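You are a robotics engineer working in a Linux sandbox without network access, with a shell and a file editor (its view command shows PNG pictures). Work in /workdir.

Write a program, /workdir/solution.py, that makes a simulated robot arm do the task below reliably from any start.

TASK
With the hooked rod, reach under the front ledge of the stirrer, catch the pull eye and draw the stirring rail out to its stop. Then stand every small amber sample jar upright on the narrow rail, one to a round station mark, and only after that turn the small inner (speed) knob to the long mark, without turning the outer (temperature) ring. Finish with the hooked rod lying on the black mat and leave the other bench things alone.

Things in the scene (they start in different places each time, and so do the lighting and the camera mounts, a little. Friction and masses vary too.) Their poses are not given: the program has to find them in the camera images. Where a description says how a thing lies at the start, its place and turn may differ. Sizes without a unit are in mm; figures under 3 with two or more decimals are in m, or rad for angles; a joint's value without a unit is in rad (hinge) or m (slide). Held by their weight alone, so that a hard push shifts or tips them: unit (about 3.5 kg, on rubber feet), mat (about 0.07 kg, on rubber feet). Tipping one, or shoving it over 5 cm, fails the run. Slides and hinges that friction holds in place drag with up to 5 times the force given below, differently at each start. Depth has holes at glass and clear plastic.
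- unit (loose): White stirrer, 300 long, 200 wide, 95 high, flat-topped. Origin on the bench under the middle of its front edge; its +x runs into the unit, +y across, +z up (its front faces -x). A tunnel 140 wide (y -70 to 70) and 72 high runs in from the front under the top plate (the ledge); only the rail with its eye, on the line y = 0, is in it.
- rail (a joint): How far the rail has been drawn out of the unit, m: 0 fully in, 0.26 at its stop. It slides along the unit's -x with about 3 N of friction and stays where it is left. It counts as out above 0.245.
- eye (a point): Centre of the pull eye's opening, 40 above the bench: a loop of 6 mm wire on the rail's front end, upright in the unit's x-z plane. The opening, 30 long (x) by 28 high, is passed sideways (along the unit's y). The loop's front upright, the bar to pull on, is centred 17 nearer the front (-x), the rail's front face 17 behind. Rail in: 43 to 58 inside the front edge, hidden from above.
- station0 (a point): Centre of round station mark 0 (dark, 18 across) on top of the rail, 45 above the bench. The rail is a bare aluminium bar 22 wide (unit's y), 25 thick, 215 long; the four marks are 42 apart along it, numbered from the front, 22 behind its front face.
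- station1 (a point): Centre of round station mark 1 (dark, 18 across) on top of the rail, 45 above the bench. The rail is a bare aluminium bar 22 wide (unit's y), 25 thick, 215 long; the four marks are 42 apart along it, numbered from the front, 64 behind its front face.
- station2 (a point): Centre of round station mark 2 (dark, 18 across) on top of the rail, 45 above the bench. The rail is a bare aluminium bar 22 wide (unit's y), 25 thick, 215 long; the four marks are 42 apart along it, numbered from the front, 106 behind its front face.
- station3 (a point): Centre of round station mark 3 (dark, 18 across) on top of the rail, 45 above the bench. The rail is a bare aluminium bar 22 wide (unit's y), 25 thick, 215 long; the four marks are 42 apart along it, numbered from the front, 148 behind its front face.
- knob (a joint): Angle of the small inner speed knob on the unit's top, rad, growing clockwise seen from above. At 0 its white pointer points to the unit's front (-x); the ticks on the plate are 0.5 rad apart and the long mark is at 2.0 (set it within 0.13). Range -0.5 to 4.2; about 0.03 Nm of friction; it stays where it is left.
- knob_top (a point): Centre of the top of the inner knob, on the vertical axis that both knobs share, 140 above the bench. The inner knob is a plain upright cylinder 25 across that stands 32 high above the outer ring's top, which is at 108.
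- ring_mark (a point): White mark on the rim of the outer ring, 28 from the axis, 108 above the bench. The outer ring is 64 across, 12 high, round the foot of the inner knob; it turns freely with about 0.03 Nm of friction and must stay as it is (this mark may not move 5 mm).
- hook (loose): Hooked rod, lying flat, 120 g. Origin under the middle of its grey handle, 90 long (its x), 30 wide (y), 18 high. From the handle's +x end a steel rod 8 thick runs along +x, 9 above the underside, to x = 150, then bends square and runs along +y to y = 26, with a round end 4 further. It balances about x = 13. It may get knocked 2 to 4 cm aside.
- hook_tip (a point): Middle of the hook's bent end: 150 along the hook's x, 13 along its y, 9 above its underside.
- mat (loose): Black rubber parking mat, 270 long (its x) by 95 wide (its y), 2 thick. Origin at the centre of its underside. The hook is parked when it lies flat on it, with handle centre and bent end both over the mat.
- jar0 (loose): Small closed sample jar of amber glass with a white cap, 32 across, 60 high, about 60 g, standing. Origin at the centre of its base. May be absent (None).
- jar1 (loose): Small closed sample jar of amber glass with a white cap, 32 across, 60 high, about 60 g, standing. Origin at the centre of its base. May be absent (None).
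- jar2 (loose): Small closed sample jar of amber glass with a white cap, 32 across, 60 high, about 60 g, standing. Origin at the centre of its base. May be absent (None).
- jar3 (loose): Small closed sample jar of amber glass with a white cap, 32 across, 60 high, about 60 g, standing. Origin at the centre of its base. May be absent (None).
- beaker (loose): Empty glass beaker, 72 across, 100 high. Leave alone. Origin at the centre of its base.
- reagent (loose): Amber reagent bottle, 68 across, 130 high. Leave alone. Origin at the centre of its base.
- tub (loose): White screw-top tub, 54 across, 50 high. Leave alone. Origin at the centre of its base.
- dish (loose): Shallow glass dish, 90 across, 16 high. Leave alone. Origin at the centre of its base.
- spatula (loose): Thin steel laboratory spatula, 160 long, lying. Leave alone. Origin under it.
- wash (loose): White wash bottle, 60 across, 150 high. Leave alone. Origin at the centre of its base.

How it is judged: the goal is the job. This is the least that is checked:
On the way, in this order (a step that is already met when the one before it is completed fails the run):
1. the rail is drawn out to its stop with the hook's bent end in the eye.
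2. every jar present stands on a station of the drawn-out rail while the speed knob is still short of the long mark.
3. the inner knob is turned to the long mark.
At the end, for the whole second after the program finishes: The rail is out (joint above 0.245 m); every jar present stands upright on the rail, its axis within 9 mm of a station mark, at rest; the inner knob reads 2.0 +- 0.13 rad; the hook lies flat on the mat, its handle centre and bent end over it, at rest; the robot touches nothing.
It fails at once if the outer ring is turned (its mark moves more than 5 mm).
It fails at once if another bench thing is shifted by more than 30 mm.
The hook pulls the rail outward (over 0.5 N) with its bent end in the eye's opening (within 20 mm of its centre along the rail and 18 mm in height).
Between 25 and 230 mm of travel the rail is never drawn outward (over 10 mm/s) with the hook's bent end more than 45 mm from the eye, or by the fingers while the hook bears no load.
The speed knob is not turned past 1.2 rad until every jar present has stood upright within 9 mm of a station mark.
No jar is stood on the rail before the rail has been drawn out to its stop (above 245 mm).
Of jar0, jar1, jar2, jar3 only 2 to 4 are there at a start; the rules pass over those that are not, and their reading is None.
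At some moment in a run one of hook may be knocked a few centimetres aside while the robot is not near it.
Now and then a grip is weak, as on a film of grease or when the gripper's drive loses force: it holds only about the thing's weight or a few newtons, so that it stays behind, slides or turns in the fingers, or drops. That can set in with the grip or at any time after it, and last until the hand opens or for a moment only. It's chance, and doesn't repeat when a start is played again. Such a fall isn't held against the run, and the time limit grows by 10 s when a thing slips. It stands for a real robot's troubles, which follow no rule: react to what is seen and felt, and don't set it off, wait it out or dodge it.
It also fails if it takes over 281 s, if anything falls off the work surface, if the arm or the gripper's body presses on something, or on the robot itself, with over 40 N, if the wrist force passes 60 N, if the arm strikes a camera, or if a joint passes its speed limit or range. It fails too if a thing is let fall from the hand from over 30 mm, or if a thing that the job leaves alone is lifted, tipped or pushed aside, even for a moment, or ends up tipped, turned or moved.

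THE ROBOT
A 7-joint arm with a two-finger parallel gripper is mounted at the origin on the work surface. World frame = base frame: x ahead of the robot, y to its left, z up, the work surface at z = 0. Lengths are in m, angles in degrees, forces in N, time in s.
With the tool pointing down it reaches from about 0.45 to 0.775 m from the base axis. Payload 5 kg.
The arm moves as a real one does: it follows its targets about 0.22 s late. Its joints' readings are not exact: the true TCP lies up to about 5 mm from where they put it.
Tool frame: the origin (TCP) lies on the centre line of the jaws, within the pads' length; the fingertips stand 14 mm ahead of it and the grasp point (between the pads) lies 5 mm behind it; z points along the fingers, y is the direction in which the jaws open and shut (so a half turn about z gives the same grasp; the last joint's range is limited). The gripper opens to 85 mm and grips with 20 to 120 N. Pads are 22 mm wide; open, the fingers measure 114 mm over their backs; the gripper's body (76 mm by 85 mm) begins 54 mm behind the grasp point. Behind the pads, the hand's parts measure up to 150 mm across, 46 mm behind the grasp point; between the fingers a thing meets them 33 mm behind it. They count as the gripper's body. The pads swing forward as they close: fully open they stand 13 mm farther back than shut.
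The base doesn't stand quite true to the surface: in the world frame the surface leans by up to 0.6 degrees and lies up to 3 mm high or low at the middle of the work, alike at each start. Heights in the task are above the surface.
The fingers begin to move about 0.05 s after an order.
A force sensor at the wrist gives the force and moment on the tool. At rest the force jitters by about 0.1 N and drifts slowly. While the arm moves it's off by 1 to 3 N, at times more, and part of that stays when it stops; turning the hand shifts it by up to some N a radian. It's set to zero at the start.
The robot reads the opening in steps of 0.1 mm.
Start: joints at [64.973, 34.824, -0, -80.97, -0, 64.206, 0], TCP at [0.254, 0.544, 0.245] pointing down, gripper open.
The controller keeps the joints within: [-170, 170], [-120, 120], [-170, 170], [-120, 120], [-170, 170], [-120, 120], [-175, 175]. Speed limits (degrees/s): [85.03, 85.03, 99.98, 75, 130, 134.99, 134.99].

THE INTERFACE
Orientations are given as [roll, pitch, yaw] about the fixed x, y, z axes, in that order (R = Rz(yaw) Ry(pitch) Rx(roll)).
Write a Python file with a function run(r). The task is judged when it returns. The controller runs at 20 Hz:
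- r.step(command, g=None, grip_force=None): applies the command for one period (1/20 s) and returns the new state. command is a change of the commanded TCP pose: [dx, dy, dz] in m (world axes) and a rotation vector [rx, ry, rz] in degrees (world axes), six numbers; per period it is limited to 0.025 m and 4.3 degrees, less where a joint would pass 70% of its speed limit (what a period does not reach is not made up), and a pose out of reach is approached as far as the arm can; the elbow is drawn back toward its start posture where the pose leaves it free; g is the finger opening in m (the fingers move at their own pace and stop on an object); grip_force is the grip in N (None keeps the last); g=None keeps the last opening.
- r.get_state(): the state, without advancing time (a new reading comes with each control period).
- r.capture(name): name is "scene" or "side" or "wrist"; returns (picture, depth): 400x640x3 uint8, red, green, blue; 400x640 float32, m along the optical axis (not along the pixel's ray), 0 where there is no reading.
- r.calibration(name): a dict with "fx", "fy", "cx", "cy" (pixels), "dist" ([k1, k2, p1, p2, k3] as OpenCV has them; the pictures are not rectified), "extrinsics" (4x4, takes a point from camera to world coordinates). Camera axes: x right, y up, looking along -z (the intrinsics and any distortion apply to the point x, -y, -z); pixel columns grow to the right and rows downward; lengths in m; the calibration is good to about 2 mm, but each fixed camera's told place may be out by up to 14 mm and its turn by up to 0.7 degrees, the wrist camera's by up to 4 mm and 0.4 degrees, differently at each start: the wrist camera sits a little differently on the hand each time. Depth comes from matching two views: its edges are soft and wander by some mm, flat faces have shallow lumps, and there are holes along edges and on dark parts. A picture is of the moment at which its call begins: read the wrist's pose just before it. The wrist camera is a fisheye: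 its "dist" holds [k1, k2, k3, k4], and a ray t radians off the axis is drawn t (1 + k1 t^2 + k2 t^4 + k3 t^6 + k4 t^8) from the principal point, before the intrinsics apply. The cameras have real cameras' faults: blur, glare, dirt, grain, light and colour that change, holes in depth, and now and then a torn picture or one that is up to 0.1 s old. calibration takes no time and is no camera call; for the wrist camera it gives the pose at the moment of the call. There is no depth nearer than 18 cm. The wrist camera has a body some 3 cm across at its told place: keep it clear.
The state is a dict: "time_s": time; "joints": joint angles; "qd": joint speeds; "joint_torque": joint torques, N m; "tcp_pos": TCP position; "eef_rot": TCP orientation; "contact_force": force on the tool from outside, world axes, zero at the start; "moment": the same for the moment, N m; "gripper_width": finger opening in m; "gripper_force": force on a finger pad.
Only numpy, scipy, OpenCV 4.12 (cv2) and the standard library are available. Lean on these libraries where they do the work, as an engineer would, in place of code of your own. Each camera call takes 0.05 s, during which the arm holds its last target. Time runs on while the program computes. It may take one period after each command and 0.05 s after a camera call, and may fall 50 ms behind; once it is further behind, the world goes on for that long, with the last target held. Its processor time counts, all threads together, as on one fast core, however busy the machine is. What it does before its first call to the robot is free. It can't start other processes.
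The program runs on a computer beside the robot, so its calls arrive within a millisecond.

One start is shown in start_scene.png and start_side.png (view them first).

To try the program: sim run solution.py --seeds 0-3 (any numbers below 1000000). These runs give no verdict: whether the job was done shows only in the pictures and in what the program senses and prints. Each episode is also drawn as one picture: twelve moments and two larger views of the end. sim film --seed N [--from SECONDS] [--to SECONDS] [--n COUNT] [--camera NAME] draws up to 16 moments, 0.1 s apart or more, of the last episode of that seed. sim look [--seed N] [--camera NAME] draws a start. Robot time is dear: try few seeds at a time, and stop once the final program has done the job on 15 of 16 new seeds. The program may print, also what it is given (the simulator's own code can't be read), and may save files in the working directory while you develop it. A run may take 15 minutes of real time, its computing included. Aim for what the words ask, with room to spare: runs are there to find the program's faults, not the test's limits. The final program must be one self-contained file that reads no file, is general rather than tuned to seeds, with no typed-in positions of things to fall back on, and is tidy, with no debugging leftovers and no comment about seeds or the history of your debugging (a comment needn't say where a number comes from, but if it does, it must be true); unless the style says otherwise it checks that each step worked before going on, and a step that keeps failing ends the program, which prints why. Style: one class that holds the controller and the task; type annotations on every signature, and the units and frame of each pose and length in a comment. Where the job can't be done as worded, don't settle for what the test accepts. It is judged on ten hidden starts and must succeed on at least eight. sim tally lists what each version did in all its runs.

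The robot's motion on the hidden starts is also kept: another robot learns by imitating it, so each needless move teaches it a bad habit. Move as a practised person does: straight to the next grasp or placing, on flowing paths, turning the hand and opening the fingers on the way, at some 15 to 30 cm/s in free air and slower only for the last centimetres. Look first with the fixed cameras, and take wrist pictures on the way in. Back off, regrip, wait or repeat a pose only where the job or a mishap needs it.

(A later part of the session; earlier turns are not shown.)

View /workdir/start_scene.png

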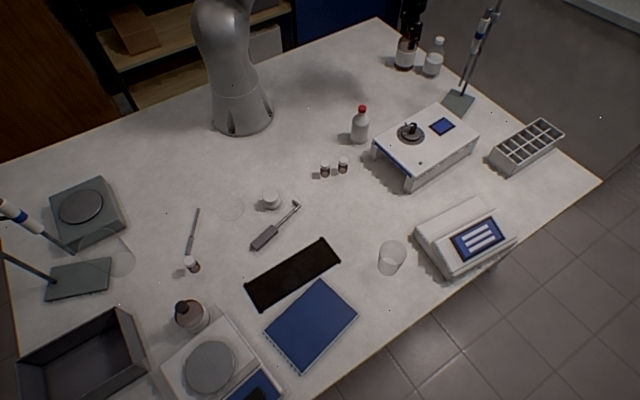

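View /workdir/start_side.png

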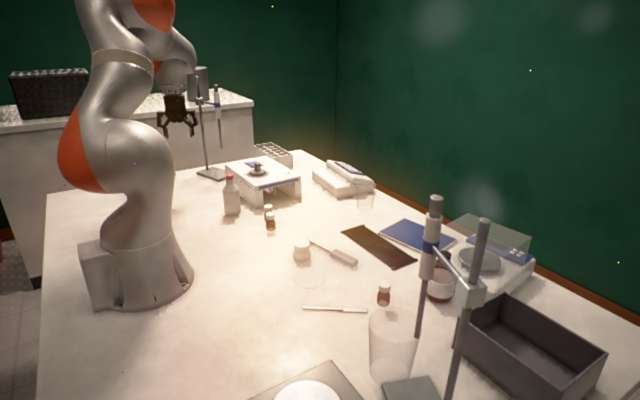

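```bash
cd /workdir; cat > solution.py <<'E'
"""Draw the stirrer's rail out with the hook, stand the jars on it and set the speed knob.

Conventions, unless a comment says otherwise:
  * lengths are in m, angles in rad, forces in N, times in s;
  * a "pose" is the hand's [x, y, z, yaw, pitch] in the world frame: the TCP's position, and
    R = Rz(yaw) Ry(pitch) Rx(pi), so that the fingers point straight down at pitch 0;
  * a "frame" is a thing's [x, y, yaw] in the world frame;
  * a "height" is measured up from the bench, a "z" in the world frame.
"""
from collections import deque
from typing import Any, Callable, Optional, Sequence

import cv2
import numpy as np
from scipy import ndimage, optimize
from scipy.spatial.transform import Rotation

Array = np.ndarray
Shot = dict[str, Any]                     # one picture with its points: see StirrerTask.look
Box = tuple[float, float, float, float]   # x from, x to, y from, y to; m, in a thing's own frame
Part = tuple[Box, float]                  # outline round the TCP, and its underside above the TCP
Test = Callable[[], bool]

PERIOD = 0.05                             # s
FREE, NEAR, CREEP = 0.25, 0.13, 0.006     # m/s: in free air, close to things, onto a support
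RADIAL_SPEED = 0.17                       # m/s to or from the base axis, to spare the elbow
TURN_SPEED = 1.2                          # rad/s
WRIST_RANGE = np.radians(160)             # rad of yaw either side of the arm's own direction
OPEN = 0.054                              # m between the fingers on the way to a grasp
TRIES = 4
WORK_AREA = (0.2, 0.9, -0.7, 0.7)         # m, world frame: round what the arm can reach
UP = np.array([0.0, 0.0, 1.0, 0.0, 0.0])  # added to a pose, raises it

# The stirrer: m, unit frame.
UNIT_BOX = (0.0, 0.3, -0.1, 0.1)
UNIT_HEIGHT, RAIL_HEIGHT, EYE_HEIGHT, KNOB_HEIGHT = 0.095, 0.045, 0.040, 0.140
EYE_IN = (0.043, 0.058)                   # x between which the eye's centre lies at the start
EYE_OUT = EYE_IN[1] - 0.26                # its x with the rail at the stop
EYE_TO_PULL, EYE_TO_PUSH = 0.010, 0.024   # from it to the bent end, touching behind / before the bar
BESIDE_EYE = -0.028                       # y of the bent end's middle when it is clear of the loop
STATIONS = (0.039, 0.081, 0.123, 0.165)   # x behind the eye's centre
MARK_RADIUS, KNOB_RADIUS = 0.009, 0.0125
KNOB_GOAL = 2.0                           # rad

# The hook: m, hook frame.
HANDLE_BOX = (-0.045, 0.045, -0.015, 0.015)
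ROD_BOX = (0.045, 0.154, -0.004, 0.004)
BEND_BOX = (0.146, 0.154, 0.0, 0.030)
HOOK_TIP = (0.150, 0.013, 0.009)          # middle of the bent end
HOOK_GRIP_HEIGHT = 0.018                  # TCP above the handle's underside

# The mat and the jars: m, each in its own frame.
MAT_BOX = (-0.135, 0.135, -0.0475, 0.0475)
MAT_HEIGHT = 0.002
JAR_RADIUS, CAP_RADIUS, JAR_HEIGHT = 0.016, 0.015, 0.060
JAR_GRIP_HEIGHT = 0.038                   # TCP above the jar's base


class StirrerTask:
    """Controller, perception and task logic for one run."""

    def __init__(self, robot: Any) -> None:
        self.robot = robot
        self.state = robot.get_state()
        self.target = self.hand()                        # pose that runs along straight lines
        self.trail = deque([self.target] * 5, maxlen=5)  # its last values; their mean is sent
        self.sent = self.target                          # pose the robot has been told
        self.forces = deque([self.state["contact_force"]] * 4, maxlen=4)  # N, world axes
        self.opening = 0.085                             # m, commanded
        self.grip_force = 20.0                           # N, commanded
        self.lenses = {name: self.lens(name) for name in ("scene", "wrist")}
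        self.mount_shift = np.zeros(3)     # m, tool frame: wrist camera's true less told place
        self.scene_shift = np.zeros(2)     # m, world: true less seen xy for the scene camera
        self.soundings: list[Array] = []   # points [x, y, z] of the bench, m, world
        self.clutter = np.zeros((0, 4))    # upright cylinders [x, y, radius, height], m, world
        self.unit, self.hook, self.mat = np.zeros((3, 3))  # frames
        self.knob = np.zeros(2)            # m, world xy
        self.jars: list[Array] = []        # to be placed: [x, y, height of the base], m, world
        self.placed: set[int] = set()      # numbers of the stations that hold a jar
        self.eye = float(np.mean(EYE_IN))  # m, unit x of the eye's centre
        self.eye_known = True              # if not, the eye is at self.eye or farther in
        self.rail_y = 0.0                  # m, unit y of the rail's centre line
        self.rail_out = False
        self.marks_seen = False
        self.grip_x = 0.0                  # m, hook x at which the handle is held

    # ------------------------------------------------------------------ geometry

    @staticmethod
    def wrap(angle: float, period: float = 2 * np.pi) -> float:
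        return (angle + period / 2) % period - period / 2

    @staticmethod
    def to_world(frame: Array, xy: Sequence[float] | Array) -> Array:
        """Points (m) given in a frame -> world xy."""
        c, s = np.cos(frame[2]), np.sin(frame[2])
        return np.asarray(xy) @ np.array([[c, s], [-s, c]]) + frame[:2]

    @staticmethod
    def to_local(frame: Array, xy: Array) -> Array:
        """World xy (m) -> points in a frame."""
        c, s = np.cos(frame[2]), np.sin(frame[2])
        return (xy - frame[:2]) @ np.array([[c, -s], [s, c]])

    @staticmethod
    def box_distance(xy: Array, box: Box) -> Array:
        """Distance (m) from points in a box's frame to the box; negative inside."""
        dx = np.maximum(box[0] - xy[..., 0], xy[..., 0] - box[1])
        dy = np.maximum(box[2] - xy[..., 1], xy[..., 1] - box[3])
        return np.where((dx > 0) & (dy > 0), np.hypot(dx, dy), np.maximum(dx, dy))

    def hook_distance(self, xy: Array) -> Array:
        """Distance (m) from points in the hook's frame to its outline; negative inside."""
        return np.min([self.box_distance(xy, box) for box in (HANDLE_BOX, ROD_BOX, BEND_BOX)], axis=0)

    @staticmethod
    def rotation(pose: Array) -> Rotation:
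        return Rotation.from_euler("xyz", [np.pi, pose[4], pose[3]])

    def bench(self, xy: Array) -> float:
        """World z (m) of the bench at world xy (m), from the nearest soundings."""
        if not self.soundings:
            return 0.0
        known = np.array(self.soundings)
        weights = (np.sum((known[:, :2] - xy[:2]) ** 2, axis=1) + 0.03 ** 2) ** -2
        return float(np.average(known[:, 2], weights=weights))

    def pose_at(self, xy: Array, height: float, yaw: float, pitch: float = 0.0) -> Array:
        """Pose at world xy (m) with the TCP at a height (m)."""
        return np.array([xy[0], xy[1], self.bench(xy) + height, yaw, pitch])

    def nearest_yaw(self, xy: Array, yaw: float) -> float:
        """The same yaw, in the turn that the last joint has at world xy (m)."""
        azimuth = np.arctan2(xy[1], xy[0])
        return azimuth + self.wrap(yaw - azimuth)

    def station(self, number: int) -> Array:
        """World xy (m) of a station mark."""
        return self.to_world(self.unit, (self.eye + STATIONS[number], self.rail_y))

    # ------------------------------------------------------------------ motion

    def hand(self) -> Array:
        """The measured pose."""
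        _, pitch, yaw = np.radians(self.state["eef_rot"])
        return np.array([*self.state["tcp_pos"], yaw, pitch])

    def tick(self) -> None:
        """One control period. The running mean of the target rounds corners and ramps speed."""
        self.trail.append(self.target)
        pose = np.mean(self.trail, axis=0)
        step = pose[:3] - self.sent[:3]
        step *= min(1.0, 1.1 * FREE * PERIOD / max(np.linalg.norm(step), 1e-9))
        turn = (self.rotation(pose) * self.rotation(self.sent).inv()).as_rotvec(degrees=True)
        self.state = self.robot.step([*step, *turn], self.opening, self.grip_force)
        self.sent = np.array([*(self.sent[:3] + step), *pose[3:]])
        self.forces.append(self.state["contact_force"])

    def advance(self, goal: Array, speed: float) -> bool:
        """Move the target one period toward a pose at a speed (m/s); True once it is there."""
        way = goal - self.target
        radius = np.linalg.norm(self.target[:2])
        outward = way[:2] @ self.target[:2] / radius
        swing = (self.target[0] * way[1] - self.target[1] * way[0]) / radius ** 2
        time_left = max(np.linalg.norm(way[:3]) / speed, abs(outward) / RADIAL_SPEED, PERIOD,
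                        max(abs(way[3]), abs(way[3] - swing), 2.5 * abs(way[4])) / TURN_SPEED)
        self.target = self.target + way * PERIOD / time_left
        self.tick()
        return time_left <= PERIOD

    def move(self, goal: Array, speed: float, stop: Optional[Test] = None) -> bool:
        """Send the target to a pose; the arm flows on into the next move. False if stopped."""
        while True:
            arrived = self.advance(goal, speed)
            if stop and stop():
                self.halt()
                return False
            if arrived:
                return True

    def settle(self, within: float = 0.001, stop: Optional[Test] = None) -> bool:
        """Let the arm come within a distance (m) of the target. False if stopped."""
        for waited in range(40):
            error = self.hand() - self.target
            if np.linalg.norm(error[:3]) < within and abs(self.wrap(error[3])) < 8 * within:
                return True
            if waited == 20:  # at rest but short: make up what the joints' speed limits cut off
                self.sent = self.hand()
            self.tick()
            if stop and stop():
                self.halt()
                return False
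        raise RuntimeError("the arm does not reach its pose")

    def halt(self) -> None:
        """Take back the part of the motion that the arm has not yet made."""
        self.target = np.array([*self.state["tcp_pos"], *self.sent[3:]])
        self.trail.extend([self.target] * len(self.trail))
        self.tick()

    def feeler(self, direction: Sequence[float] | Array, limit: float) -> Test:
        """Test for the force along a world direction having grown by a limit (N) from now."""
        before = np.mean(self.forces, axis=0)
        return lambda: bool((self.state["contact_force"] - before) @ direction > limit)

    def empty(self) -> bool:
        """Whether the fingers have closed on nothing."""
        return self.state["gripper_width"] < 0.018

    def descend(self, grasp: Array, over: float) -> None:
        """Line up a distance (m) above a grasp pose, then go down onto it."""
        self.move(grasp + over * UP, NEAR)
        if np.linalg.norm((self.hand() - grasp)[:2]) > 0.012:
            self.settle(0.008)
        self.move(grasp, NEAR)
        self.settle(0.0015)

    def grip(self, width: float, force: float) -> bool:
        """Close the fingers with a force (N); True if they stop on a thing of a width (m)."""
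        self.opening, self.grip_force = 0.0, force
        widths: list[float] = []
        while len(widths) < 4 or (widths[-2] - widths[-1] > 0.0004 and len(widths) < 30):
            self.tick()
            widths.append(self.state["gripper_width"])
        return abs(widths[-1] - width) < 0.005

    def release(self) -> None:
        self.opening = OPEN
        for _ in range(12):
            self.tick()
            if self.state["gripper_width"] > OPEN - 0.012:
                break

    def set_down(self, rest: Array, doubt: float) -> bool:
        """Lower the load to a pose, good to a distance (m), until it is borne; True if it is."""
        struck = self.feeler((0, 0, 1), 6.0)
        if not (self.move(rest + doubt * UP, 0.09, struck) and self.settle(0.002, struck)):
            return True
        borne = self.feeler((0, 0, 1), 2.5)
        return not self.move(rest - (doubt + 0.003) * UP, CREEP, borne)

    # ------------------------------------------------------------------ keeping clear of things

    def obstacles(self, but: Optional[Array] = None) -> Array:
        """Upright cylinders [x, y, radius, height] (m, world) for everything but one jar."""
        rows = [[*jar[:2], JAR_RADIUS, jar[2] + JAR_HEIGHT] for jar in self.jars if jar is not but]
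        rows += [[*self.station(number), JAR_RADIUS, RAIL_HEIGHT + JAR_HEIGHT] for number in self.placed]
        rows += [[*xy, 0.015, UNIT_HEIGHT] for xy in
                 self.to_world(self.unit, self.grid((0.015, 0.285, -0.085, 0.085), 0.017).reshape(-1, 2))]
        rows += [[*self.to_world(self.unit, (x, 0.0)), 0.011, RAIL_HEIGHT]
                 for x in np.arange(self.eye + 0.025, 0.0, 0.01)]
        rows += [[*self.to_world(self.unit, (self.eye + x, 0.0)), 0.004, EYE_HEIGHT + 0.02]
                 for x in (-0.017, -0.006, 0.006, 0.017)]
        rows.append([*self.knob, 0.032, KNOB_HEIGHT])
        return np.vstack([rows, self.clutter])

    @staticmethod
    def hand_parts(opening: float) -> list[Part]:
        """Pads, fingers, links, body and camera (m) for an opening (m), seen from above."""
        fingers, links = opening / 2 + 0.015, 0.062 + 0.15 * opening
        return [((-0.012, 0.012, -fingers, fingers), -0.014),
                ((-0.018, 0.018, -fingers - 0.012, fingers + 0.012), 0.020),
                ((-0.020, 0.020, -links, links), 0.040),
                ((-0.043, 0.043, -0.045, 0.045), 0.059),
                ((0.030, 0.092, -0.005, 0.045), 0.105)]

    def gaps(self, pose: Array, box: Box, things: Array) -> Array:
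        """Level distance (m) from a part's outline, with the hand at a pose, to each cylinder."""
        return self.box_distance(self.to_local(pose[[0, 1, 3]], things[:, :2]), box) - things[:, 2]

    def clearance(self, pose: Array, opening: float, things: Array) -> float:
        """Least level distance (m, at most 0.015) from the hand at a pose to the cylinders."""
        things = things[np.linalg.norm(things[:, :2] - pose[:2], axis=1) < 0.16]
        return min(np.min(self.gaps(pose, box, things)[things[:, 3] > pose[2] + low - 0.008],
                          initial=0.015) for box, low in self.hand_parts(opening))

    def travel(self, goal: Array, load: Optional[Part] = None) -> bool:
        """Go to a pose on a taut arch over whatever the hand or its load would come near.
        False if the load is lost on the way."""
        margin, count = 0.022, 30
        path = np.linspace(self.target, goal, count)
        things = self.obstacles()
        things = things[np.linalg.norm(things[:, None, :2] - path[::5, :2], axis=2).min(axis=1) < 0.22]
        need = path[:, 2].copy()
        for box, low in self.hand_parts(0.032) + [load] if load else self.hand_parts(self.opening):
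            gaps = np.array([self.gaps(pose, box, things) for pose in path])
            at_ends = np.where(gaps[[0, -1]] > 0, gaps[[0, -1]], np.inf).min(axis=0)
            near = gaps < np.clip(at_ends - 0.002, 0.005, margin)
            need = np.maximum(need, np.where(near, things[:, 3] + margin - low, 0).max(axis=1, initial=0))
        corners = [0]
        while (last := corners[-1]) < count - 1:
            slopes = (need[last + 1:] - need[last]) / np.arange(1, count - last)
            corners.append(last + 1 + int(np.flatnonzero(slopes > slopes.max() - 1e-6)[-1]))
        path[:, 2] = need
        for pose in (*path[corners], goal):
            way = pose - self.target
            speed = 0.7 * FREE if abs(way[2]) > 2 * np.linalg.norm(way[:2]) else FREE
            if np.abs(way).max() > 1e-4 and not self.move(pose, speed, self.empty if load else None):
                return False
        return True

    # ------------------------------------------------------------------ cameras

    def lens(self, name: str) -> tuple[Array, Array, Array]:
        """Camera matrix, distortion, and each pixel's ray (camera frame, 1 m along the axis)."""
        told = self.robot.calibration(name)
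        matrix = np.array([[told["fx"], 0, told["cx"]], [0, told["fy"], told["cy"]], [0, 0, 1]])
        dist = np.asarray(told["dist"], float)
        undistort = cv2.fisheye.undistortPoints if name == "wrist" else cv2.undistortPoints
        pixels = np.ascontiguousarray(np.mgrid[:400, :640][::-1].reshape(2, -1).T, np.float32)
        flat = undistort(pixels[:, None], matrix, dist)[:, 0]
        return matrix, dist, np.c_[flat[:, 0], -flat[:, 1], -np.ones(len(flat))].astype(np.float32)

    def look(self, name: str) -> Shot:
        """A "picture" with the "camera" (4x4, world) and "hand" poses, its points' world "xy" and
        "height" (m), and the bench's "plane" (a, b, c of world z = a x + b y + c) as it shows it."""
        self.state = self.robot.get_state()
        camera, hand = np.array(self.robot.calibration(name)["extrinsics"]), self.hand()
        picture, depth = self.robot.capture(name)
        if name == "wrist":
            camera[:3, 3] += self.rotation(hand).apply(self.mount_shift)
        else:
            camera[:2, 3] += self.scene_shift
        seen = np.flatnonzero(depth)
        points = self.lenses[name][2][seen] * depth.ravel()[seen, None]
        points = points @ np.float32(camera[:3, :3].T) + np.float32(camera[:3, 3])
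        sample = points[::40]
        sample = sample[(np.abs(sample[:, 2]) < 0.04) & (np.hypot(*sample[:, :2].T) < 1.0)]
        plane = np.array([0.0, 0.0, self.bench(hand)])
        if len(sample) > 100:
            plane[2] = np.median(sample[:, 2])
            rows = np.c_[sample[:, :2], np.ones(len(sample))]
            for tolerance in (0.006, 0.003, 0.0015) if name == "wrist" else (0.02, 0.01, 0.005):
                flat = np.abs(rows @ plane - sample[:, 2]) < tolerance
                plane = np.linalg.lstsq(rows[flat], sample[flat, 2], rcond=None)[0]
        height = points @ np.float32([-plane[0], -plane[1], 1]) - np.float32(plane[2])
        return {"name": name, "picture": picture, "camera": camera, "hand": hand, "plane": plane,
                "xy": points[:, :2], "height": height}

    def sight(self, hover: Array) -> list[Shot]:
        """Travel to a pose and take wrist pictures while the hand curves on downward."""
        self.travel(hover)
        shots = []
        for period in range(7):
            self.advance(hover - 0.04 * UP, 0.08)
            if period >= 4:
                shots.append(self.look("wrist"))
        return shots

    def sound(self, shots: list[Shot], xy: Array) -> None:
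        """Note the bench's z at world xy (m) as the wrist shots saw it."""
        self.soundings.append(np.array([*xy, np.median([shot["plane"] @ [*xy, 1] for shot in shots])]))

    def pixels(self, name: str, camera: Array, points: Array) -> Array:
        """Pixel (column, row) of points (m) given in the frame in which `camera` (4x4) stands."""
        matrix, dist, _ = self.lenses[name]
        local = (points.reshape(-1, 3) - camera[:3, 3]) @ camera[:3, :3] * [1, -1, -1]
        project = cv2.fisheye.projectPoints if name == "wrist" else cv2.projectPoints
        flat = project(local[:, None], np.zeros(3), np.zeros(3), matrix, dist)[0]
        return flat.reshape(*points.shape[:-1], 2)

    @staticmethod
    def grid(area: Box, cell: float) -> Array:
        """Cell centres [row, column, xy] (m) over an area; columns run along x, rows along y."""
        return np.stack(np.meshgrid(*(low + cell * np.arange(round((high - low) / cell) + 1)
                                      for low, high in (area[:2], area[2:]))), axis=-1)

    def top_view(self, shot: Shot, frame: Array, area: Box, cell: float, z: float,
                 last_row: int = 399) -> Array:
        """Colour picture of an area (m, in a frame) of the level plane at world z (m).
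        NaN where the area is out of view or below the shot's last usable pixel row."""
        xy = self.to_world(frame, self.grid(area, cell))
        at = self.pixels(shot["name"], shot["camera"], np.dstack([xy, np.full(xy.shape[:2], z)]))
        view = cv2.remap(shot["picture"], np.float32(at), None, cv2.INTER_LINEAR).astype(np.float32)
        view[self.box_distance(at, (0, 639, 0, last_row)) > 0] = np.nan
        return view

    def evidence(self, shots: list[Shot], frame: Array, area: Box, cell: float,
                 band: tuple[float, float]) -> Array:
        """Map of an area (m, in a frame): +1 where the shots saw a surface within a band of
        heights (m), -1 where they saw one outside it, 0 where they saw nothing."""
        rows, columns = self.grid(area, cell).shape[:2]
        votes, counts = np.zeros((2, rows * columns))
        c, s = np.float32(np.cos(frame[2]) / cell), np.float32(np.sin(frame[2]) / cell)
        for shot in shots:
            x, y = (shot["xy"][:, i] - np.float32(frame[i]) for i in (0, 1))
            column = c * x + s * y + np.float32(0.5 - area[0] / cell)
            row = c * y - s * x + np.float32(0.5 - area[2] / cell)
            keep = np.flatnonzero((column > 0) & (column < columns) & (row > 0) & (row < rows))
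            index = row[keep].astype(int) * columns + column[keep].astype(int)
            height = shot["height"][keep]
            votes += np.bincount(index, (height > band[0]) & (height < band[1]), len(votes))
            counts += np.bincount(index, minlength=len(votes))
        return np.float32((2 * votes - counts) / np.maximum(counts, 1)).reshape(rows, columns)

    def match(self, image: Array, frame: Array, area: Box, cell: float,
              distance_to: Callable[[Array], Array], extent: Box, rim: float,
              turns: Sequence[float] | Array) -> tuple[Array, float]:
        """Best frame, and its score (1 is perfect), for a shape in an evidence map of an area.

        `distance_to` gives the signed distance (m) from points in the shape's frame to its edge.
        What counts is a rim (m) to either side of that edge, within `extent` (m, the shape's
        frame). `turns` are the yaws to try, relative to the map's frame."""
        best, found = -1.0, frame
        corners = np.array([[x, y] for x in extent[:2] for y in extent[2:]])
        for turn in turns:
            turned = np.array([0.0, 0.0, turn])
            low, high = (end(self.to_world(turned, corners), axis=0) for end in (np.min, np.max))
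            own = self.to_local(turned, self.grid((low[0], high[0], low[1], high[1]), cell))
            distance = distance_to(own)
            mask = np.clip(-2 * distance / cell, -1, 1) * np.clip((rim - abs(distance)) / cell + 0.5, 0, 1)
            mask *= self.box_distance(own, extent) < cell / 2
            mask /= 2 * np.where(mask > 0, mask[mask > 0].sum(), -mask[mask < 0].sum())
            _, score, _, at = cv2.minMaxLoc(cv2.matchTemplate(image, np.float32(mask), cv2.TM_CCORR))
            if score > best:
                origin = np.array([area[0], area[2]]) + cell * np.array(at) - low
                best, found = score, np.array([*self.to_world(frame, origin), frame[2] + turn])
        return found, best

    def calibrate_mount(self) -> None:
        """Find the wrist camera's true place on the hand from the outlines of the open pads."""
        y = self.state["gripper_width"] / 2
        # Three edges of each pad (m, tool frame), and for each the way out of the pad.
        ends = np.array([[(0.0095, y + 0.002, 0.001), (0.0095, y + 0.005, 0.001)],
                         [(0.004, y, 0.001), (-0.004, y, 0.001)],
                         [(-0.0105, y, -0.006), (-0.0105, y, -0.014)]])
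        out = np.array([(1, 0, 1), (0, -1, 1), (-1, -1, 0)]) * 0.001
        ends, out = np.vstack([ends, ends * [1, -1, 1]]), np.vstack([out, out * [1, -1, 1]])
        edges = np.linspace(ends[:, 0], ends[:, 1], 8, axis=1)
        steps = np.arange(-18, 18, 0.25)  # pixels across an edge
        for _ in range(TRIES):
            shot, tool = self.look("wrist"), np.eye(4)
            tool[:3, :3], tool[:3, 3] = self.rotation(shot["hand"]).as_matrix(), shot["hand"][:3]
            camera = np.linalg.inv(tool) @ shot["camera"]
            grey = cv2.GaussianBlur(shot["picture"].mean(axis=2), (0, 0), 0.7)
            shift = np.zeros(3)
            for _ in range(2):
                lines = self.pixels("wrist", camera, edges - shift)
                outward = self.pixels("wrist", camera, edges[:, 0] - shift + out) - lines[:, 0]
                normals = (lines[:, -1] - lines[:, 0])[:, ::-1] * [1, -1]
                normals *= (np.sign(np.sum(normals * outward, 1)) / np.hypot(*normals.T))[:, None]
                at = lines[:, None] + steps[:, None, None] * normals[:, None, None]
                profiles = ndimage.map_coordinates(grey, [at[..., 1], at[..., 0]], order=1).mean(2)
                seen = np.sum(lines.mean(1) * normals, 1) + steps[np.gradient(profiles, axis=1).argmax(1)]
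                fit = optimize.least_squares(
                    lambda d: np.sum(self.pixels("wrist", camera, edges - d).mean(1) * normals, 1) - seen,
                    shift, loss="soft_l1", x_scale=0.001)
                shift = fit.x
            if np.abs(fit.fun).max() < 2.0 and np.abs(shift).max() < 0.007:
                self.mount_shift = shift
                return
        print("The pads' outlines are unclear: using the wrist camera's told place.")

    # ------------------------------------------------------------------ finding things

    def find_disc(self, shots: list[Shot], near: Array, reach: float, radius: float,
                  height: float) -> Optional[Array]:
        """World xy (m) of a level disc of a radius and height (m) within a reach (m) of world xy."""
        frame, size, cell = np.array([near[0], near[1], 0.0]), radius + 0.004, 0.001
        area = (-size - reach, size + reach) * 2
        image = self.evidence(shots, frame, area, cell, (height - 0.005, height + 0.005))
        found, score = self.match(image, frame, area, cell, lambda xy: np.linalg.norm(xy, axis=-1) - radius,
                                  (-size, size) * 2, 0.004, [0.0])
        return found[:2] if score > 0.45 else None

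    def find_rectangle(self, mask: Array, cell: float, box: Box) -> Optional[Array]:
        """Frame (centred, x along its length) of the blob of a box's size in a work-area map."""
        places, labels = self.grid(WORK_AREA, cell), ndimage.label(mask)[0]
        best, found = 0.04, None
        for label in np.flatnonzero(np.bincount(labels.ravel())[1:] > 500) + 1:
            centre, (length, width), angle = cv2.minAreaRect(np.float32(places[labels == label]))
            if length < width:
                length, width, angle = width, length, angle + 90
            misfit = abs(length - (box[1] - box[0])) + abs(width - (box[3] - box[2]))
            if misfit < best:
                best, found = misfit, np.array([*centre, np.radians(angle)])
        return found

    def find_unit(self, shots: list[Shot]) -> bool:
        """Place the stirrer and its knob roughly, from scene shots."""
        cell, world = 0.004, np.zeros(3)
        top = self.evidence(shots, world, WORK_AREA, cell, (UNIT_HEIGHT - 0.01, UNIT_HEIGHT + 0.012))
        frame = self.find_rectangle(ndimage.binary_closing(top > 0, iterations=2), cell, UNIT_BOX)
        if frame is None:
            return False
        raised = self.evidence(shots, world, WORK_AREA, cell, (KNOB_HEIGHT - 0.015, KNOB_HEIGHT + 0.01))
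        points = self.grid(WORK_AREA, cell)[raised > 0]
        points = points[self.box_distance(self.to_local(frame, points), (-0.14, 0.14, -0.09, 0.09)) < 0]
        if not len(points):
            return False
        self.knob = np.median(points, axis=0)
        if self.to_local(frame, self.knob)[0] > 0:  # the knob is on the front half
            frame[2] += np.pi
        self.unit = np.array([*self.to_world(frame, (-UNIT_BOX[1] / 2, 0.0)), self.nearest_yaw(frame, frame[2])])
        return True

    def find_mat(self, shot: Shot) -> bool:
        """Place the mat, from a scene shot: it is far darker than the bench round it."""
        cell, middle = 0.004, (np.mean(WORK_AREA[:2]), np.mean(WORK_AREA[2:]), 1.0)
        grey = self.top_view(shot, np.zeros(3), WORK_AREA, cell, shot["plane"] @ middle).max(axis=2)
        grey = np.nan_to_num(grey, nan=np.nanmedian(grey))
        around = cv2.resize(ndimage.percentile_filter(grey[::8, ::8], 70, 11), grey.shape[::-1])
        for darkness in (0.35, 0.25, 0.5, 0.65):
            dark = ndimage.binary_opening(grey < darkness * around, np.ones((11, 11)))
            if (frame := self.find_rectangle(dark, cell, MAT_BOX)) is not None:
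                self.mat = frame
                return True
        return False

    def find_hook(self, shots: list[Shot], frame: Array, area: Box, degrees: float) -> bool:
        """Place the hook roughly, from scene shots, in an area (m, in a frame) and a span of yaw."""
        image = self.evidence(shots, frame, area, 0.004, (0.007, 0.036))
        found, score = self.match(image, frame, area, 0.004, self.hook_distance, (-0.06, 0.168, -0.028, 0.044),
                                  0.012, np.radians(np.arange(-degrees, degrees + 1, 5)))
        if score > 0.45:
            self.hook = found
        return score > 0.45

    @staticmethod
    def find_jars(shots: list[Shot]) -> list[Array]:
        """[x, y, 0] (m, world) of every jar that scene shots show standing on the bench."""
        xy, height = np.vstack([s["xy"] for s in shots]), np.concatenate([s["height"] for s in shots])
        keep = (height > 0.04) & (height < 0.16) & (np.abs(np.hypot(*xy.T) - 0.6) < 0.22)
        xy, height = xy[keep], height[keep]
        cells, counts = tuple(((xy + 1) / 0.005).astype(int).T), np.zeros((400, 400), int)
        np.add.at(counts, cells, 1)
        labels = ndimage.label(counts > 1, np.ones((3, 3)))[0][cells]
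        jars = []
        for label in np.flatnonzero(np.bincount(labels)[1:] > 15 * len(shots)) + 1:
            points, heights = xy[labels == label], height[labels == label]
            top = np.percentile(heights, 75)
            narrow, wide = np.sqrt(np.abs(np.linalg.eigvalsh(np.cov(points.T))))
            centre = points[heights > top - 0.008].mean(axis=0)
            on_bottle = np.any((height > 0.11) & (np.linalg.norm(xy - centre, axis=1) < 0.035))
            if abs(top - JAR_HEIGHT) < 0.006 and narrow > 0.0045 and wide < 0.012 and not on_bottle:
                jars.append(np.array([*centre, 0.0]))
        return jars

    def map_clutter(self, shots: list[Shot]) -> None:
        """Keep, as thin cylinders, whatever else scene shots show standing on the bench."""
        cell = 0.008
        xy, height = np.vstack([s["xy"] for s in shots]), np.concatenate([s["height"] for s in shots])
        keep = (height > 0.012) & (height < 0.18) & (xy[:, 0] > WORK_AREA[0]) & (np.hypot(*xy.T) < 0.9)
        xy, height = xy[keep], height[keep]
        keep = self.box_distance(self.to_local(self.unit, xy), UNIT_BOX) > 0.015
        keep &= (self.hook_distance(self.to_local(self.hook, xy)) > 0.012) | (height > 0.03)
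        for jar in self.jars:  # a cone, as the cap's soft edge trails down behind it
            keep &= (np.linalg.norm(xy - jar[:2], axis=1) > 0.09 - height) | (height > JAR_HEIGHT + 0.015)
        cells, index, counts = np.unique(np.round(xy[keep] / cell) @ [1, 1j],
                                         return_inverse=True, return_counts=True)
        tops = np.zeros(len(cells))
        np.maximum.at(tops, index, height[keep])
        solid = np.c_[cells.real * cell, cells.imag * cell, np.full(len(cells), cell / 2), tops]
        solid = solid[counts > len(shots)]
        # Glass gives no depth, so a bottle's body is assumed under each tall cap.
        bodies = solid[solid[:, 3] > 0.115] * [1, 1, 0, 0] + [0, 0, 0.02, 0.1]
        self.clutter = np.vstack([solid, bodies])

    def survey(self) -> None:
        """Find everything roughly with the scene camera."""
        for _ in range(TRIES):
            shots = [self.look("scene") for _ in range(3)]
            self.jars = self.find_jars(shots)
            found = {"stirrer": self.find_unit(shots), "mat": self.find_mat(shots[-1]),
                     "hook": self.find_hook(shots, np.zeros(3), WORK_AREA, 180),
                     "jars": 0 < len(self.jars) <= len(STATIONS)}
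            if all(found.values()):
                self.map_clutter(shots)
                return
        raise RuntimeError(f"the scene camera does not show the {min(found, key=found.get)}")

    def measure_unit(self) -> None:
        """Pass over the stirrer's front edge on the way to the hook, measure it with the wrist
        camera, and shift all that the scene camera found to agree."""
        area, cell = (-0.045, 0.185, -0.145, 0.145), 0.001  # m, unit frame
        onward = self.pose_at(self.hook, 0.17, self.nearest_yaw(self.hook, self.hook[2]))
        for _ in range(TRIES):
            self.move(self.pose_at(self.to_world(self.unit, (0.06, 0.02)), 0.25, self.unit[2]), FREE)
            shots: list[Shot] = []
            while len(shots) < 4:
                for _ in range(3):
                    self.advance(onward, 0.8 * FREE)
                if self.to_local(self.unit, self.hand()[:2])[0] < 0.06:
                    shots.append(self.look("wrist"))
            image = self.evidence(shots, self.unit, area, cell, (UNIT_HEIGHT - 0.005, KNOB_HEIGHT))
            turns = np.radians(np.arange(-2.4, 2.5, 0.8))
            for _ in range(2):
                self.advance(onward, FREE)
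                found, score = self.match(image, self.unit, area, cell, lambda xy: self.box_distance(xy, UNIT_BOX),
                                          (-0.005, 0.14, -0.105, 0.105), 0.005, turns)
                turns = found[2] - self.unit[2] + np.radians([-0.4, -0.2, 0.0, 0.2, 0.4])
            if score > 0.35:
                self.sound(shots, found[:2])
                self.scene_shift, self.unit = found[:2] - self.unit[:2], found
                for places in (self.knob, self.hook, self.mat, self.clutter, *self.jars):
                    places[..., :2] += self.scene_shift
                return
        raise RuntimeError("the wrist camera does not show the stirrer's front edge")

    # ------------------------------------------------------------------ the hook and the rail

    def hook_pose(self, tip: Array, height: float, yaw: float, pitch: float = 0.0) -> Array:
        """Pose that holds the hook with the middle of its bent end at world xy and a height (m)."""
        pose = self.pose_at(tip, height, yaw, pitch)
        tip_to_tcp = np.array([self.grip_x, 0.0, HOOK_GRIP_HEIGHT]) - HOOK_TIP
        pose[:3] += Rotation.from_euler("yz", [pitch, yaw]).apply(tip_to_tcp)
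        return pose

    def rail_pose(self, x: float, y: float, height: float = EYE_HEIGHT, pitch: float = 0.0) -> Array:
        """Pose that holds the hook along the rail, its bent end at unit x, y and a height (m)."""
        return self.hook_pose(self.to_world(self.unit, (x, y)), height, self.unit[2], pitch)

    def tip(self) -> Array:
        """Unit xy (m) of the middle of the held hook's bent end."""
        ahead = (HOOK_TIP[0] - self.grip_x, HOOK_TIP[1])
        return self.to_local(self.unit, self.to_world(self.hand()[[0, 1, 3]], ahead))

    def unit_axis(self, turn: float) -> Array:
        """World direction at a turn (rad) from the unit's x axis."""
        return np.array([np.cos(self.unit[2] + turn), np.sin(self.unit[2] + turn), 0.0])

    def hook_load(self) -> Part:
        """The held hook as a part of the hand."""
        return (HANDLE_BOX[0] - self.grip_x, ROD_BOX[1] - self.grip_x, HANDLE_BOX[2], BEND_BOX[3]), -HOOK_GRIP_HEIGHT

    def hook_slipped(self) -> bool:
        """Whether the hook has left its place in the fingers, by where the rod meets the handle."""
        area, cell, span = (0.008, 0.088, -0.0055, 0.0055), 0.0005, 16  # m, ahead of the TCP
        for _ in range(2):
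            if self.empty():
                break
            shot = self.look("wrist")
            view = self.top_view(shot, shot["hand"][[0, 1, 3]], area, cell, shot["hand"][2] - 0.002)
            grey = ndimage.gaussian_filter(np.nan_to_num(view.mean(axis=2)), (1, 1.5))
            # The round rod shows light and dark bands across its width; the flat handle doesn't.
            bands = np.log(np.abs(np.diff(grey, axis=0)).sum(axis=0) - np.abs(grey[-1] - grey[0]) + 3)
            rise = np.convolve(bands, np.repeat([1, -1], span), "valid")
            joint = area[0] + cell * (span + np.argmax(rise))
            if abs(joint - (HANDLE_BOX[1] - self.grip_x)) < 0.005:
                return False
        return True

    def measure_hook(self, shots: list[Shot]) -> Optional[tuple[float, float]]:
        """Place the hook exactly, from wrist shots; returns its bent end's height (m) and its pitch."""
        found, extent = self.hook, (-0.052, 0.16, -0.022, 0.036)
        for area, cell, degrees in (((-0.12, 0.24, -0.12, 0.12), 0.002, np.arange(-30, 31, 3)),
                                    ((-0.06, 0.17, -0.035, 0.05), 0.001, np.arange(-1.5, 1.6, 0.5))):
            image = self.evidence(shots, found, area, cell, (0.007, 0.04))
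            found, score = self.match(image, found, area, cell, self.hook_distance, extent,
                                      0.003 + 1.5 * cell, np.radians(degrees))
        xy = self.to_local(found, np.vstack([shot["xy"][::2] for shot in shots]))
        height = np.concatenate([shot["height"][::2] for shot in shots])
        handle = self.box_distance(xy, (-0.02, 0.04, -0.01, 0.01)) < 0
        rod = (self.box_distance(xy, (0.06, 0.12, -0.002, 0.002)) < 0) & (height > 0.007) & (height < 0.05)
        if score < 0.45 or min(handle.sum(), rod.sum()) < 20:
            return None
        self.hook = found
        self.sound(shots, found[:2])
        x0, axis0 = np.median(xy[handle, 0]), np.median(height[handle]) - 0.009
        x1, axis1 = np.median(xy[rod, 0]), np.median(height[rod]) - 0.0035
        slope = (axis1 - axis0) / (x1 - x0)
        if abs(slope) < 0.04:
            slope = 0.0
        return max(axis0 + slope * (HOOK_TIP[0] - x0), HOOK_TIP[2]), -np.arctan(slope)

    def pick_hook(self) -> bool:
        """Grip the hook's handle wherever it lies; True if its bent end hangs in the eye."""
        for _ in range(TRIES):
            self.opening = OPEN
            yaw = self.nearest_yaw(self.hook, self.hook[2])
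            lie = self.measure_hook(self.sight(self.pose_at(self.to_world(self.hook, (0.015, 0.0)), 0.17, yaw)))
            if lie is None:
                self.find_hook([self.look("scene") for _ in range(3)], np.zeros(3), WORK_AREA, 180)
                continue
            (height, pitch), things = lie, self.obstacles()
            yaw, tip = self.nearest_yaw(self.hook, self.hook[2]), self.to_world(self.hook, HOOK_TIP[:2])
            self.grip_x, self.opening = max(
                ((x, opening) for x in (0.015, 0.0, -0.015) for opening in (OPEN, 0.042)),
                key=lambda choice: min(0.008, self.clearance(
                    self.pose_at(self.to_world(self.hook, (choice[0], 0.0)), HOOK_GRIP_HEIGHT, yaw), choice[1], things)))
            self.descend(self.hook_pose(tip, height, yaw, pitch), 0.07)
            if self.grip(HANDLE_BOX[3] - HANDLE_BOX[2], 25.0):
                x, y = self.tip()
                return height > EYE_HEIGHT - 0.018 and abs(y) < 0.02 and EYE_OUT - 0.04 < x < EYE_IN[1] + 0.02
            self.release()
        raise RuntimeError("cannot find or grip the hook")

    def lift_hook(self) -> bool:
        """Take the gripped hook off its support, from under the rail if need be; True if it comes."""
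        self.move(self.target + 0.004 * UP, NEAR)
        self.grip_force = 100.0
        x, y = self.tip()
        if x > min(self.eye, 0.0) - 0.03 and abs(y) < (0.03 if x < -0.01 else UNIT_BOX[3]):
            self.move(self.target - (x - min(self.eye, 0.0) + 0.035) * np.r_[self.unit_axis(0), 0, 0], NEAR)
        return self.move(self.target * [1, 1, 1, 1, 0] + 0.026 * UP, NEAR, self.empty)

    def let_go_of_hook(self, in_eye: bool) -> None:
        """After a mishap, rest the handle on the bench and open the hand for a new grip."""
        if not self.empty():
            if in_eye:
                rest = self.rail_pose(self.tip()[0], 0.0, EYE_HEIGHT - 0.008, -0.1)
            else:
                rest = self.pose_at(self.target, HOOK_GRIP_HEIGHT + 0.004, self.target[3])
            struck = self.feeler((0, 0, 1), 4.0)
            if self.move(rest, 0.04, struck):
                self.settle(0.002, struck)
        self.hook = np.array([*self.to_world(self.target[[0, 1, 3]], (-self.grip_x, 0.0)), self.target[3]])
        self.release()
        self.move(self.target + 0.05 * UP, NEAR)

    def feel_for_eye(self) -> bool:
        """Run the bent end along the rail's line until it touches the eye's bar."""
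        self.move(self.rail_pose(self.eye - EYE_TO_PUSH - 0.012, self.to_local(self.unit, self.target[:2])[1] + HOOK_TIP[1]), NEAR)
        self.move(self.rail_pose(self.eye - EYE_TO_PUSH - 0.012, 0.0), NEAR)
        self.settle(0.002)
        if self.move(self.rail_pose(EYE_IN[1] - EYE_TO_PUSH + 0.01, 0.0), 0.02, self.feeler(self.unit_axis(np.pi), 2.0)):
            return False
        self.eye, self.eye_known = self.tip()[0] + EYE_TO_PUSH, True
        for y in (0.0, BESIDE_EYE):
            self.move(self.rail_pose(self.eye - EYE_TO_PUSH - 0.008, y), 0.06)
        self.settle(0.008)
        return True

    def thread_hook(self) -> bool:
        """Reach in beside the eye and pass the bent end sideways through it."""
        entry = self.rail_pose(min(self.eye - 0.04, -0.03), BESIDE_EYE)
        if not (self.lift_hook() and self.travel(entry, self.hook_load())):
            return False
        for _ in range(TRIES):
            if self.hook_slipped() or not (self.eye_known or self.feel_for_eye()):
                break
            struck = self.feeler(self.unit_axis(np.pi), 6.0)
            if not (self.move(self.rail_pose(self.eye + 0.001, BESIDE_EYE), NEAR, struck)
                    and self.settle(0.008, struck)):
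                break
            struck = self.feeler(self.unit_axis(-np.pi / 2), 3.5)
            if self.move(self.rail_pose(self.eye + 0.001, 0.0), 0.05, struck) and self.settle(0.008, struck):
                return True
            print("The bent end struck the loop: feeling for the eye.")
            self.move(self.rail_pose(self.eye, BESIDE_EYE), 0.06)
            self.eye, self.eye_known = self.eye - 0.01, False
        self.move(entry, NEAR)
        return False

    def pull_rail(self) -> bool:
        """With the bent end in the eye, draw the rail out until its stop is felt."""
        inward, stop_x, periods = self.unit_axis(0), EYE_OUT - EYE_TO_PULL, 0
        idle = np.mean(self.forces, axis=0)

        def slipping() -> bool:
            nonlocal periods
            periods += 1
            return self.empty() or (periods % 5 == 0 and self.hook_slipped())

        start = self.tip()[0]
        self.move(self.rail_pose(start, 0.0), 0.05)
        self.grip_force = 100.0
        held = (self.move(self.rail_pose(max(start - 0.025, min(start, stop_x + 0.012)), 0.0), 0.06, slipping)
                and self.move(self.rail_pose(min(start, stop_x + 0.012), 0.0), NEAR, slipping))
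        # The stirrer slides at little more than the rail's drag, so the last stretch is slow and short.
        limit, felt, drag = self.rail_pose(stop_x - 0.012, 0.0), False, 0.0
        while held and not felt and self.tip()[0] > stop_x - 0.008:
            if self.tip()[0] > stop_x + 0.006 or not drag:
                drag = max((np.mean(self.forces, axis=0) - idle) @ inward, 0.1)
            self.advance(limit, 0.025)
            pull = (self.state["contact_force"] - idle) @ inward
            felt = self.tip()[0] < stop_x + 0.006 and pull > max(drag + 2.5, 8.0)
            held = not self.empty()
        self.halt()
        self.eye = self.tip()[0] + EYE_TO_PULL
        self.rail_out = self.eye_known = held and (felt or drag > 10.0) and not self.hook_slipped()
        return self.rail_out

    def unthread_hook(self) -> None:
        """Ease off the bar and take the bent end sideways out of the eye."""
        self.move(self.rail_pose(self.eye - 0.003, 0.0), 0.06)
        self.move(self.rail_pose(self.eye - 0.003, BESIDE_EYE - 0.008), 0.1)
        self.move(self.rail_pose(self.eye - 0.02, BESIDE_EYE - 0.018), NEAR)

    def park_hook(self) -> bool:
        """Lay the held hook in the middle of the mat."""
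        yaw = self.target[3] + self.wrap(self.mat[2] - self.target[3], np.pi)
        tip = self.to_world(np.array([*self.mat[:2], yaw]), (0.087, HOOK_TIP[1] / 2))
        rest = self.hook_pose(tip, MAT_HEIGHT + HOOK_TIP[2], yaw)
        if not self.travel(rest + 0.022 * UP, self.hook_load()):
            return False
        self.set_down(rest, 0.005)
        self.hook = np.array([*self.to_world(rest[[0, 1, 3]], (-self.grip_x, 0.0)), yaw])
        self.release()
        self.move(self.target + 0.04 * UP, NEAR)
        return True

    def use_hook(self) -> None:
        """Draw the rail out, unless it is out, and lay the hook on the mat; regrip after a slip."""
        for _ in range(TRIES + 2):
            in_eye = self.pick_hook()
            if self.rail_out and not in_eye:
                held = self.lift_hook()
            else:
                in_eye = in_eye or self.thread_hook()
                held = in_eye and self.pull_rail()
                if held:
                    self.unthread_hook()
                    in_eye = False
            if held and self.park_hook():
                return
            print("The hook slipped or missed the eye: gripping it anew.")
            self.let_go_of_hook(in_eye)
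        raise RuntimeError("cannot " + ("park the hook" if self.rail_out else "draw the rail out"))

    def hook_parked(self) -> bool:
        """Whether the scene camera shows the hook's handle and bent end well over the mat."""
        shots = [self.look("scene") for _ in range(2)]
        if not (self.find_hook(shots, self.hook, (-0.14, 0.25, -0.16, 0.16), 25)
                or self.find_hook(shots, np.zeros(3), WORK_AREA, 180)):
            raise RuntimeError("the scene camera does not show the hook")
        points = self.to_local(self.mat, self.to_world(self.hook, [(0.0, 0.0), HOOK_TIP[:2]]))
        return bool(np.all(self.box_distance(points, MAT_BOX) < -0.012))

    # ------------------------------------------------------------------ the jars

    def measure_marks(self, shots: list[Shot]) -> None:
        """Correct the rail's place by the free station marks that wrist shots show."""
        cell, reach, size = 0.0005, 0.012, MARK_RADIUS + 0.004
        area, offsets = (-size - reach, size + reach, -size - 0.008, size + 0.008), []
        own = self.grid((-size, size, -0.0105, 0.0105), cell)
        mark = np.float32(np.clip((np.linalg.norm(own, axis=-1) - MARK_RADIUS) / cell, -1, 1))
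        for shot in shots:
            for number in set(range(len(STATIONS))) - self.placed:
                at = self.station(number)
                grey = self.top_view(shot, np.array([*at, self.unit[2]]), area, cell,
                                     self.bench(at) + RAIL_HEIGHT, last_row=215).mean(axis=2)
                if not np.isnan(grey).any():
                    _, score, _, best = cv2.minMaxLoc(cv2.matchTemplate(grey, mark, cv2.TM_CCOEFF_NORMED))
                    if score > 0.7:
                        offsets.append(np.array([area[0], area[2]]) + cell * np.array(best) - own[0, 0])
        if offsets:
            along, across = np.median(offsets, axis=0)
            self.eye, self.rail_y, self.marks_seen = self.eye + along, self.rail_y + across, True

    def cap_edge(self, shot: Shot) -> float:
        """How far ahead of the TCP (m) the held jar's white cap gives way to its amber glass in
        a wrist shot. It grows by about 0.4 of any distance that the jar slides down."""
        area, cell = (0.004, 0.04, -0.005, 0.005), 0.0004
        view = self.top_view(shot, shot["hand"][[0, 1, 3]], area, cell, shot["hand"][2]).mean(axis=0)
        amber = (view[:, 0] - view[:, 2]) / (view[:, 0] + view[:, 2] + 10)
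        return area[0] + cell * int(np.argmax(ndimage.gaussian_filter1d(amber, 3, order=1)))

    def pick_jar(self, jar: Array) -> bool:
        """Grip a standing jar [x, y, height of its base] (m, world), with the jaws turned clear."""
        self.opening, things = OPEN, self.obstacles(but=jar)
        yaws = self.unit[2] + np.radians(np.arange(-130, 91, 10))
        yaw = max(yaws[np.abs(yaws - np.arctan2(jar[1], jar[0])) < WRIST_RANGE],
                  key=lambda a: self.clearance(self.pose_at(jar, jar[2] + JAR_GRIP_HEIGHT, a), OPEN, things)
                  - 0.003 * abs(a - self.unit[2]))
        shots = self.sight(self.pose_at(jar, jar[2] + 0.165, yaw))
        xy = self.find_disc(shots, jar, 0.03, CAP_RADIUS, jar[2] + JAR_HEIGHT)
        if xy is None:
            return False
        jar[:2] = xy
        self.sound(shots, xy)
        grasp = self.pose_at(xy, jar[2] + JAR_GRIP_HEIGHT, yaw)
        self.advance(grasp + 0.06 * UP, NEAR)
        if not self.marks_seen:
            self.measure_marks(shots[1:])
        self.descend(grasp, 0.06)
        return self.grip(2 * JAR_RADIUS, 20.0)

    def place_jar(self, number: int) -> bool:
        """Lift the gripped jar and stand it on a station."""
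        edge = self.cap_edge(self.look("wrist"))
        rest = self.pose_at(self.station(number), RAIL_HEIGHT + JAR_GRIP_HEIGHT, self.unit[2])
        if not (self.move(self.target + 0.03 * UP, NEAR, self.empty)
                and self.travel(rest + 0.04 * UP, ((-JAR_RADIUS, JAR_RADIUS) * 2, -JAR_GRIP_HEIGHT))):
            return False
        shots = []
        for period in range(6):
            self.advance(rest + 0.025 * UP, 0.05)
            if period in (3, 5):
                shots.append(self.look("wrist"))
        if self.empty():
            return False
        if not self.placed:
            self.measure_marks(shots)
        slid = np.clip((min(self.cap_edge(shot) for shot in shots) - edge) / 0.4, 0.0, 0.03)
        slid *= slid > 0.003
        rest[:2] = self.station(number)
        if not self.set_down(rest + slid * UP, 0.003 + 0.3 * slid) and not self.empty():
            raise RuntimeError(f"no rail is felt under the jar at station {number}")
        self.release()
        self.placed.add(number)
        self.move(self.target + 0.055 * UP, 0.7 * FREE)
        return True

    def check_rail(self) -> None:
        """Rise over the rail toward the knob, and give up each station whose jar is not well on it."""
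        self.travel(self.pose_at(self.station(0), 0.2, self.unit[2]))
        onward, shots = self.pose_at(self.knob, 0.25, self.unit[2]), []
        while len(shots) < 4:
            for _ in range(3):
                self.advance(onward, 0.15)
            if self.hand()[2] > 0.18:
                shots.append(self.look("wrist"))
        for number in sorted(self.placed):
            self.advance(onward, 0.15)
            xy = self.find_disc(shots, self.station(number), 0.02, CAP_RADIUS, RAIL_HEIGHT + JAR_HEIGHT)
            if xy is None or np.linalg.norm(xy - self.station(number)) > 0.006:
                print(f"The jar at station {number} is not well on its mark.")
                self.placed.remove(number)
                if xy is not None:
                    self.jars.append(np.array([*xy, RAIL_HEIGHT]))

    def load_rail(self) -> None:
        """Stand every jar on a station, from the inside out, and see that they are all there."""
        count = len(self.jars)
        for _ in range(count + 2 * TRIES):
            if not self.jars:
                if len(self.placed) >= count:
                    self.check_rail()
                self.jars += self.find_jars([self.look("scene") for _ in range(3)])
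                count = min(max(count, len(self.placed) + len(self.jars)), len(STATIONS))
                if len(self.placed) == count:
                    return
                if not self.jars:
                    raise RuntimeError("a jar is missing")
            jar = min(self.jars, key=lambda j: np.linalg.norm(j[:2] - self.unit[:2]) - 10 * j[2])
            gripped = self.pick_jar(jar)
            self.jars = [other for other in self.jars if other is not jar]
            free = sorted(set(range(count)) - self.placed)
            # Until the marks have been seen, keep one free ahead of the hand, where the camera looks.
            number = free[-1] if self.marks_seen or self.placed else min(free[-1], len(STATIONS) - 2)
            if not (gripped and self.place_jar(number)):
                print("A jar was missed or lost: looking for it again.")
                self.release()
                self.move(self.pose_at(self.target, 0.165, self.target[3]), NEAR)
        raise RuntimeError("cannot stand all the jars on the rail")

    # ------------------------------------------------------------------ the knob

    def read_knob(self) -> float:
        """The inner knob's angle (rad, clockwise from the unit's front) from two wrist pictures."""
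        area, cell, angles = (-0.0105, 0.0105) * 2, 0.0003, []
        places = self.grid(area, cell)
        inside = np.linalg.norm(places, axis=-1) < area[1]
        for _ in range(TRIES + 2):
            grey = self.top_view(self.look("wrist"), np.array([*self.knob, self.unit[2]]), area, cell,
                                 self.bench(self.knob) + KNOB_HEIGHT).mean(axis=2)
            labels, count = ndimage.label(inside & (grey > np.mean(np.percentile(grey[inside], [40, 98]))))
            if not count:
                continue
            bar = places[labels == 1 + np.argmax(np.bincount(labels.ravel())[1:])]
            along = np.linalg.eigh(np.cov(bar.T))[1][:, 1]
            along *= np.sign(along @ bar.mean(axis=0))
            angles.append(KNOB_GOAL + self.wrap(np.arctan2(along[1], -along[0]) - KNOB_GOAL))
            if len(angles) > 1 and abs(angles[-1] - angles[-2]) < 0.05:
                return float(np.mean(angles[-2:]))
        raise RuntimeError("cannot read the knob's pointer")

    def turn_knob(self) -> None:
        """Turn the inner knob to the long mark, with the fingertips well above the outer ring."""
        self.opening = OPEN
        for _ in range(TRIES):
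            shots = self.sight(self.pose_at(self.knob, 0.245, self.unit[2]))
            if (xy := self.find_disc(shots, self.knob, 0.03, KNOB_RADIUS, KNOB_HEIGHT)) is not None:
                break
        else:
            raise RuntimeError("the wrist camera does not show the knob")
        self.knob = xy
        self.sound(shots, xy)
        height = KNOB_HEIGHT - 0.008
        self.descend(self.pose_at(xy, height, self.unit[2]), 0.04)
        for tries_left in range(TRIES, -1, -1):
            turn = KNOB_GOAL - self.read_knob()
            if abs(turn) < 0.06:
                break
            if not tries_left:
                raise RuntimeError("the knob does not follow the fingers")
            yaw = max(self.target[3], self.unit[2] - 2.6 + turn)  # leave the last joint room
            self.move(self.pose_at(xy, height, yaw), NEAR)
            self.settle(0.0015)
            if self.grip(2 * KNOB_RADIUS, 35.0):
                self.move(self.pose_at(xy, height, yaw - turn), NEAR)
                self.settle(0.0015)
            self.release()
        self.move(self.target + 0.04 * UP, NEAR)

    # ------------------------------------------------------------------ the task

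    def perform(self) -> None:
        self.calibrate_mount()
        self.survey()
        self.measure_unit()
        self.use_hook()
        self.load_rail()
        self.turn_knob()
        for _ in range(TRIES):
            self.settle(0.003)
            if self.hook_parked():
                return
            print("The hook is not well on the mat: parking it again.")
            self.use_hook()
            self.move(self.target + 0.06 * UP, FREE)
        raise RuntimeError("the hook does not stay on the mat")


def run(r: Any) -> None:
    try:
        StirrerTask(r).perform()
        print("Done.")
    except RuntimeError as reason:
        print(f"Stopped: {reason}.")
E
cat > trace.txt <<'E'
def _wrap(name,show):
    f=getattr(StirrerTask,name)
    def g(self,*a,**k):
        pre=(self.eye,self.rail_y); x=f(self,*a,**k); m=show(self,a,x,pre)
        if m is not None: print(name,m)
        return x
    setattr(StirrerTask,name,g)
_wrap('survey',lambda t,a,x,p:(len(t.jars),t.mount_shift*1e3))
_wrap('measure_hook',lambda t,a,x,p:(x and np.array(x),t.hook))
_wrap('pull_rail',lambda t,a,x,p:(bool(x),'eye %.1f'%(t.eye*1e3),'drag %.1f'%np.median([s@t.unit_axis(0) for s in t.robot.F[-40:]]),'peak %.1f'%np.max([s@t.unit_axis(0) for s in t.robot.F[-5:]])))
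_wrap('measure_marks',lambda t,a,x,p:(t.marks_seen,(np.array([t.eye,t.rail_y])-p)*1e3))
_wrap('hook_slipped',lambda t,a,x,p:x or None)
_wrap('set_down',lambda t,a,x,p:(x,'dz %.1f doubt %.1f F %.0f'%((t.hand()[2]-a[0][2])*1e3,a[1]*1e3,t.state['contact_force'][2])))
_wrap('find_disc',lambda t,a,x,p:'none' if x is None else (a[4],(t.to_local(t.unit,x)-t.to_local(t.unit,a[1][:2]))*1e3))
_wrap('read_knob',lambda t,a,x,p:round(x,3))
_wrap('hook_parked',lambda t,a,x,p:(x,t.to_local(t.mat,t.to_world(t.hook,[(0,0),HOOK_TIP[:2]])).ravel()*1e3))
E
sed -i 's/s.t=None$/s.t=None; s.F=[]/; s/st=s.r.step(c,g,f);/st=s.r.step(c,g,f); s.F.append(st["contact_force"]);/' rec.txt
python3 off.py | grep '^[0-9]' ; cat solution.py rec.txt trace.txt > dev.py; time sim run dev.py --seeds 2-3
```

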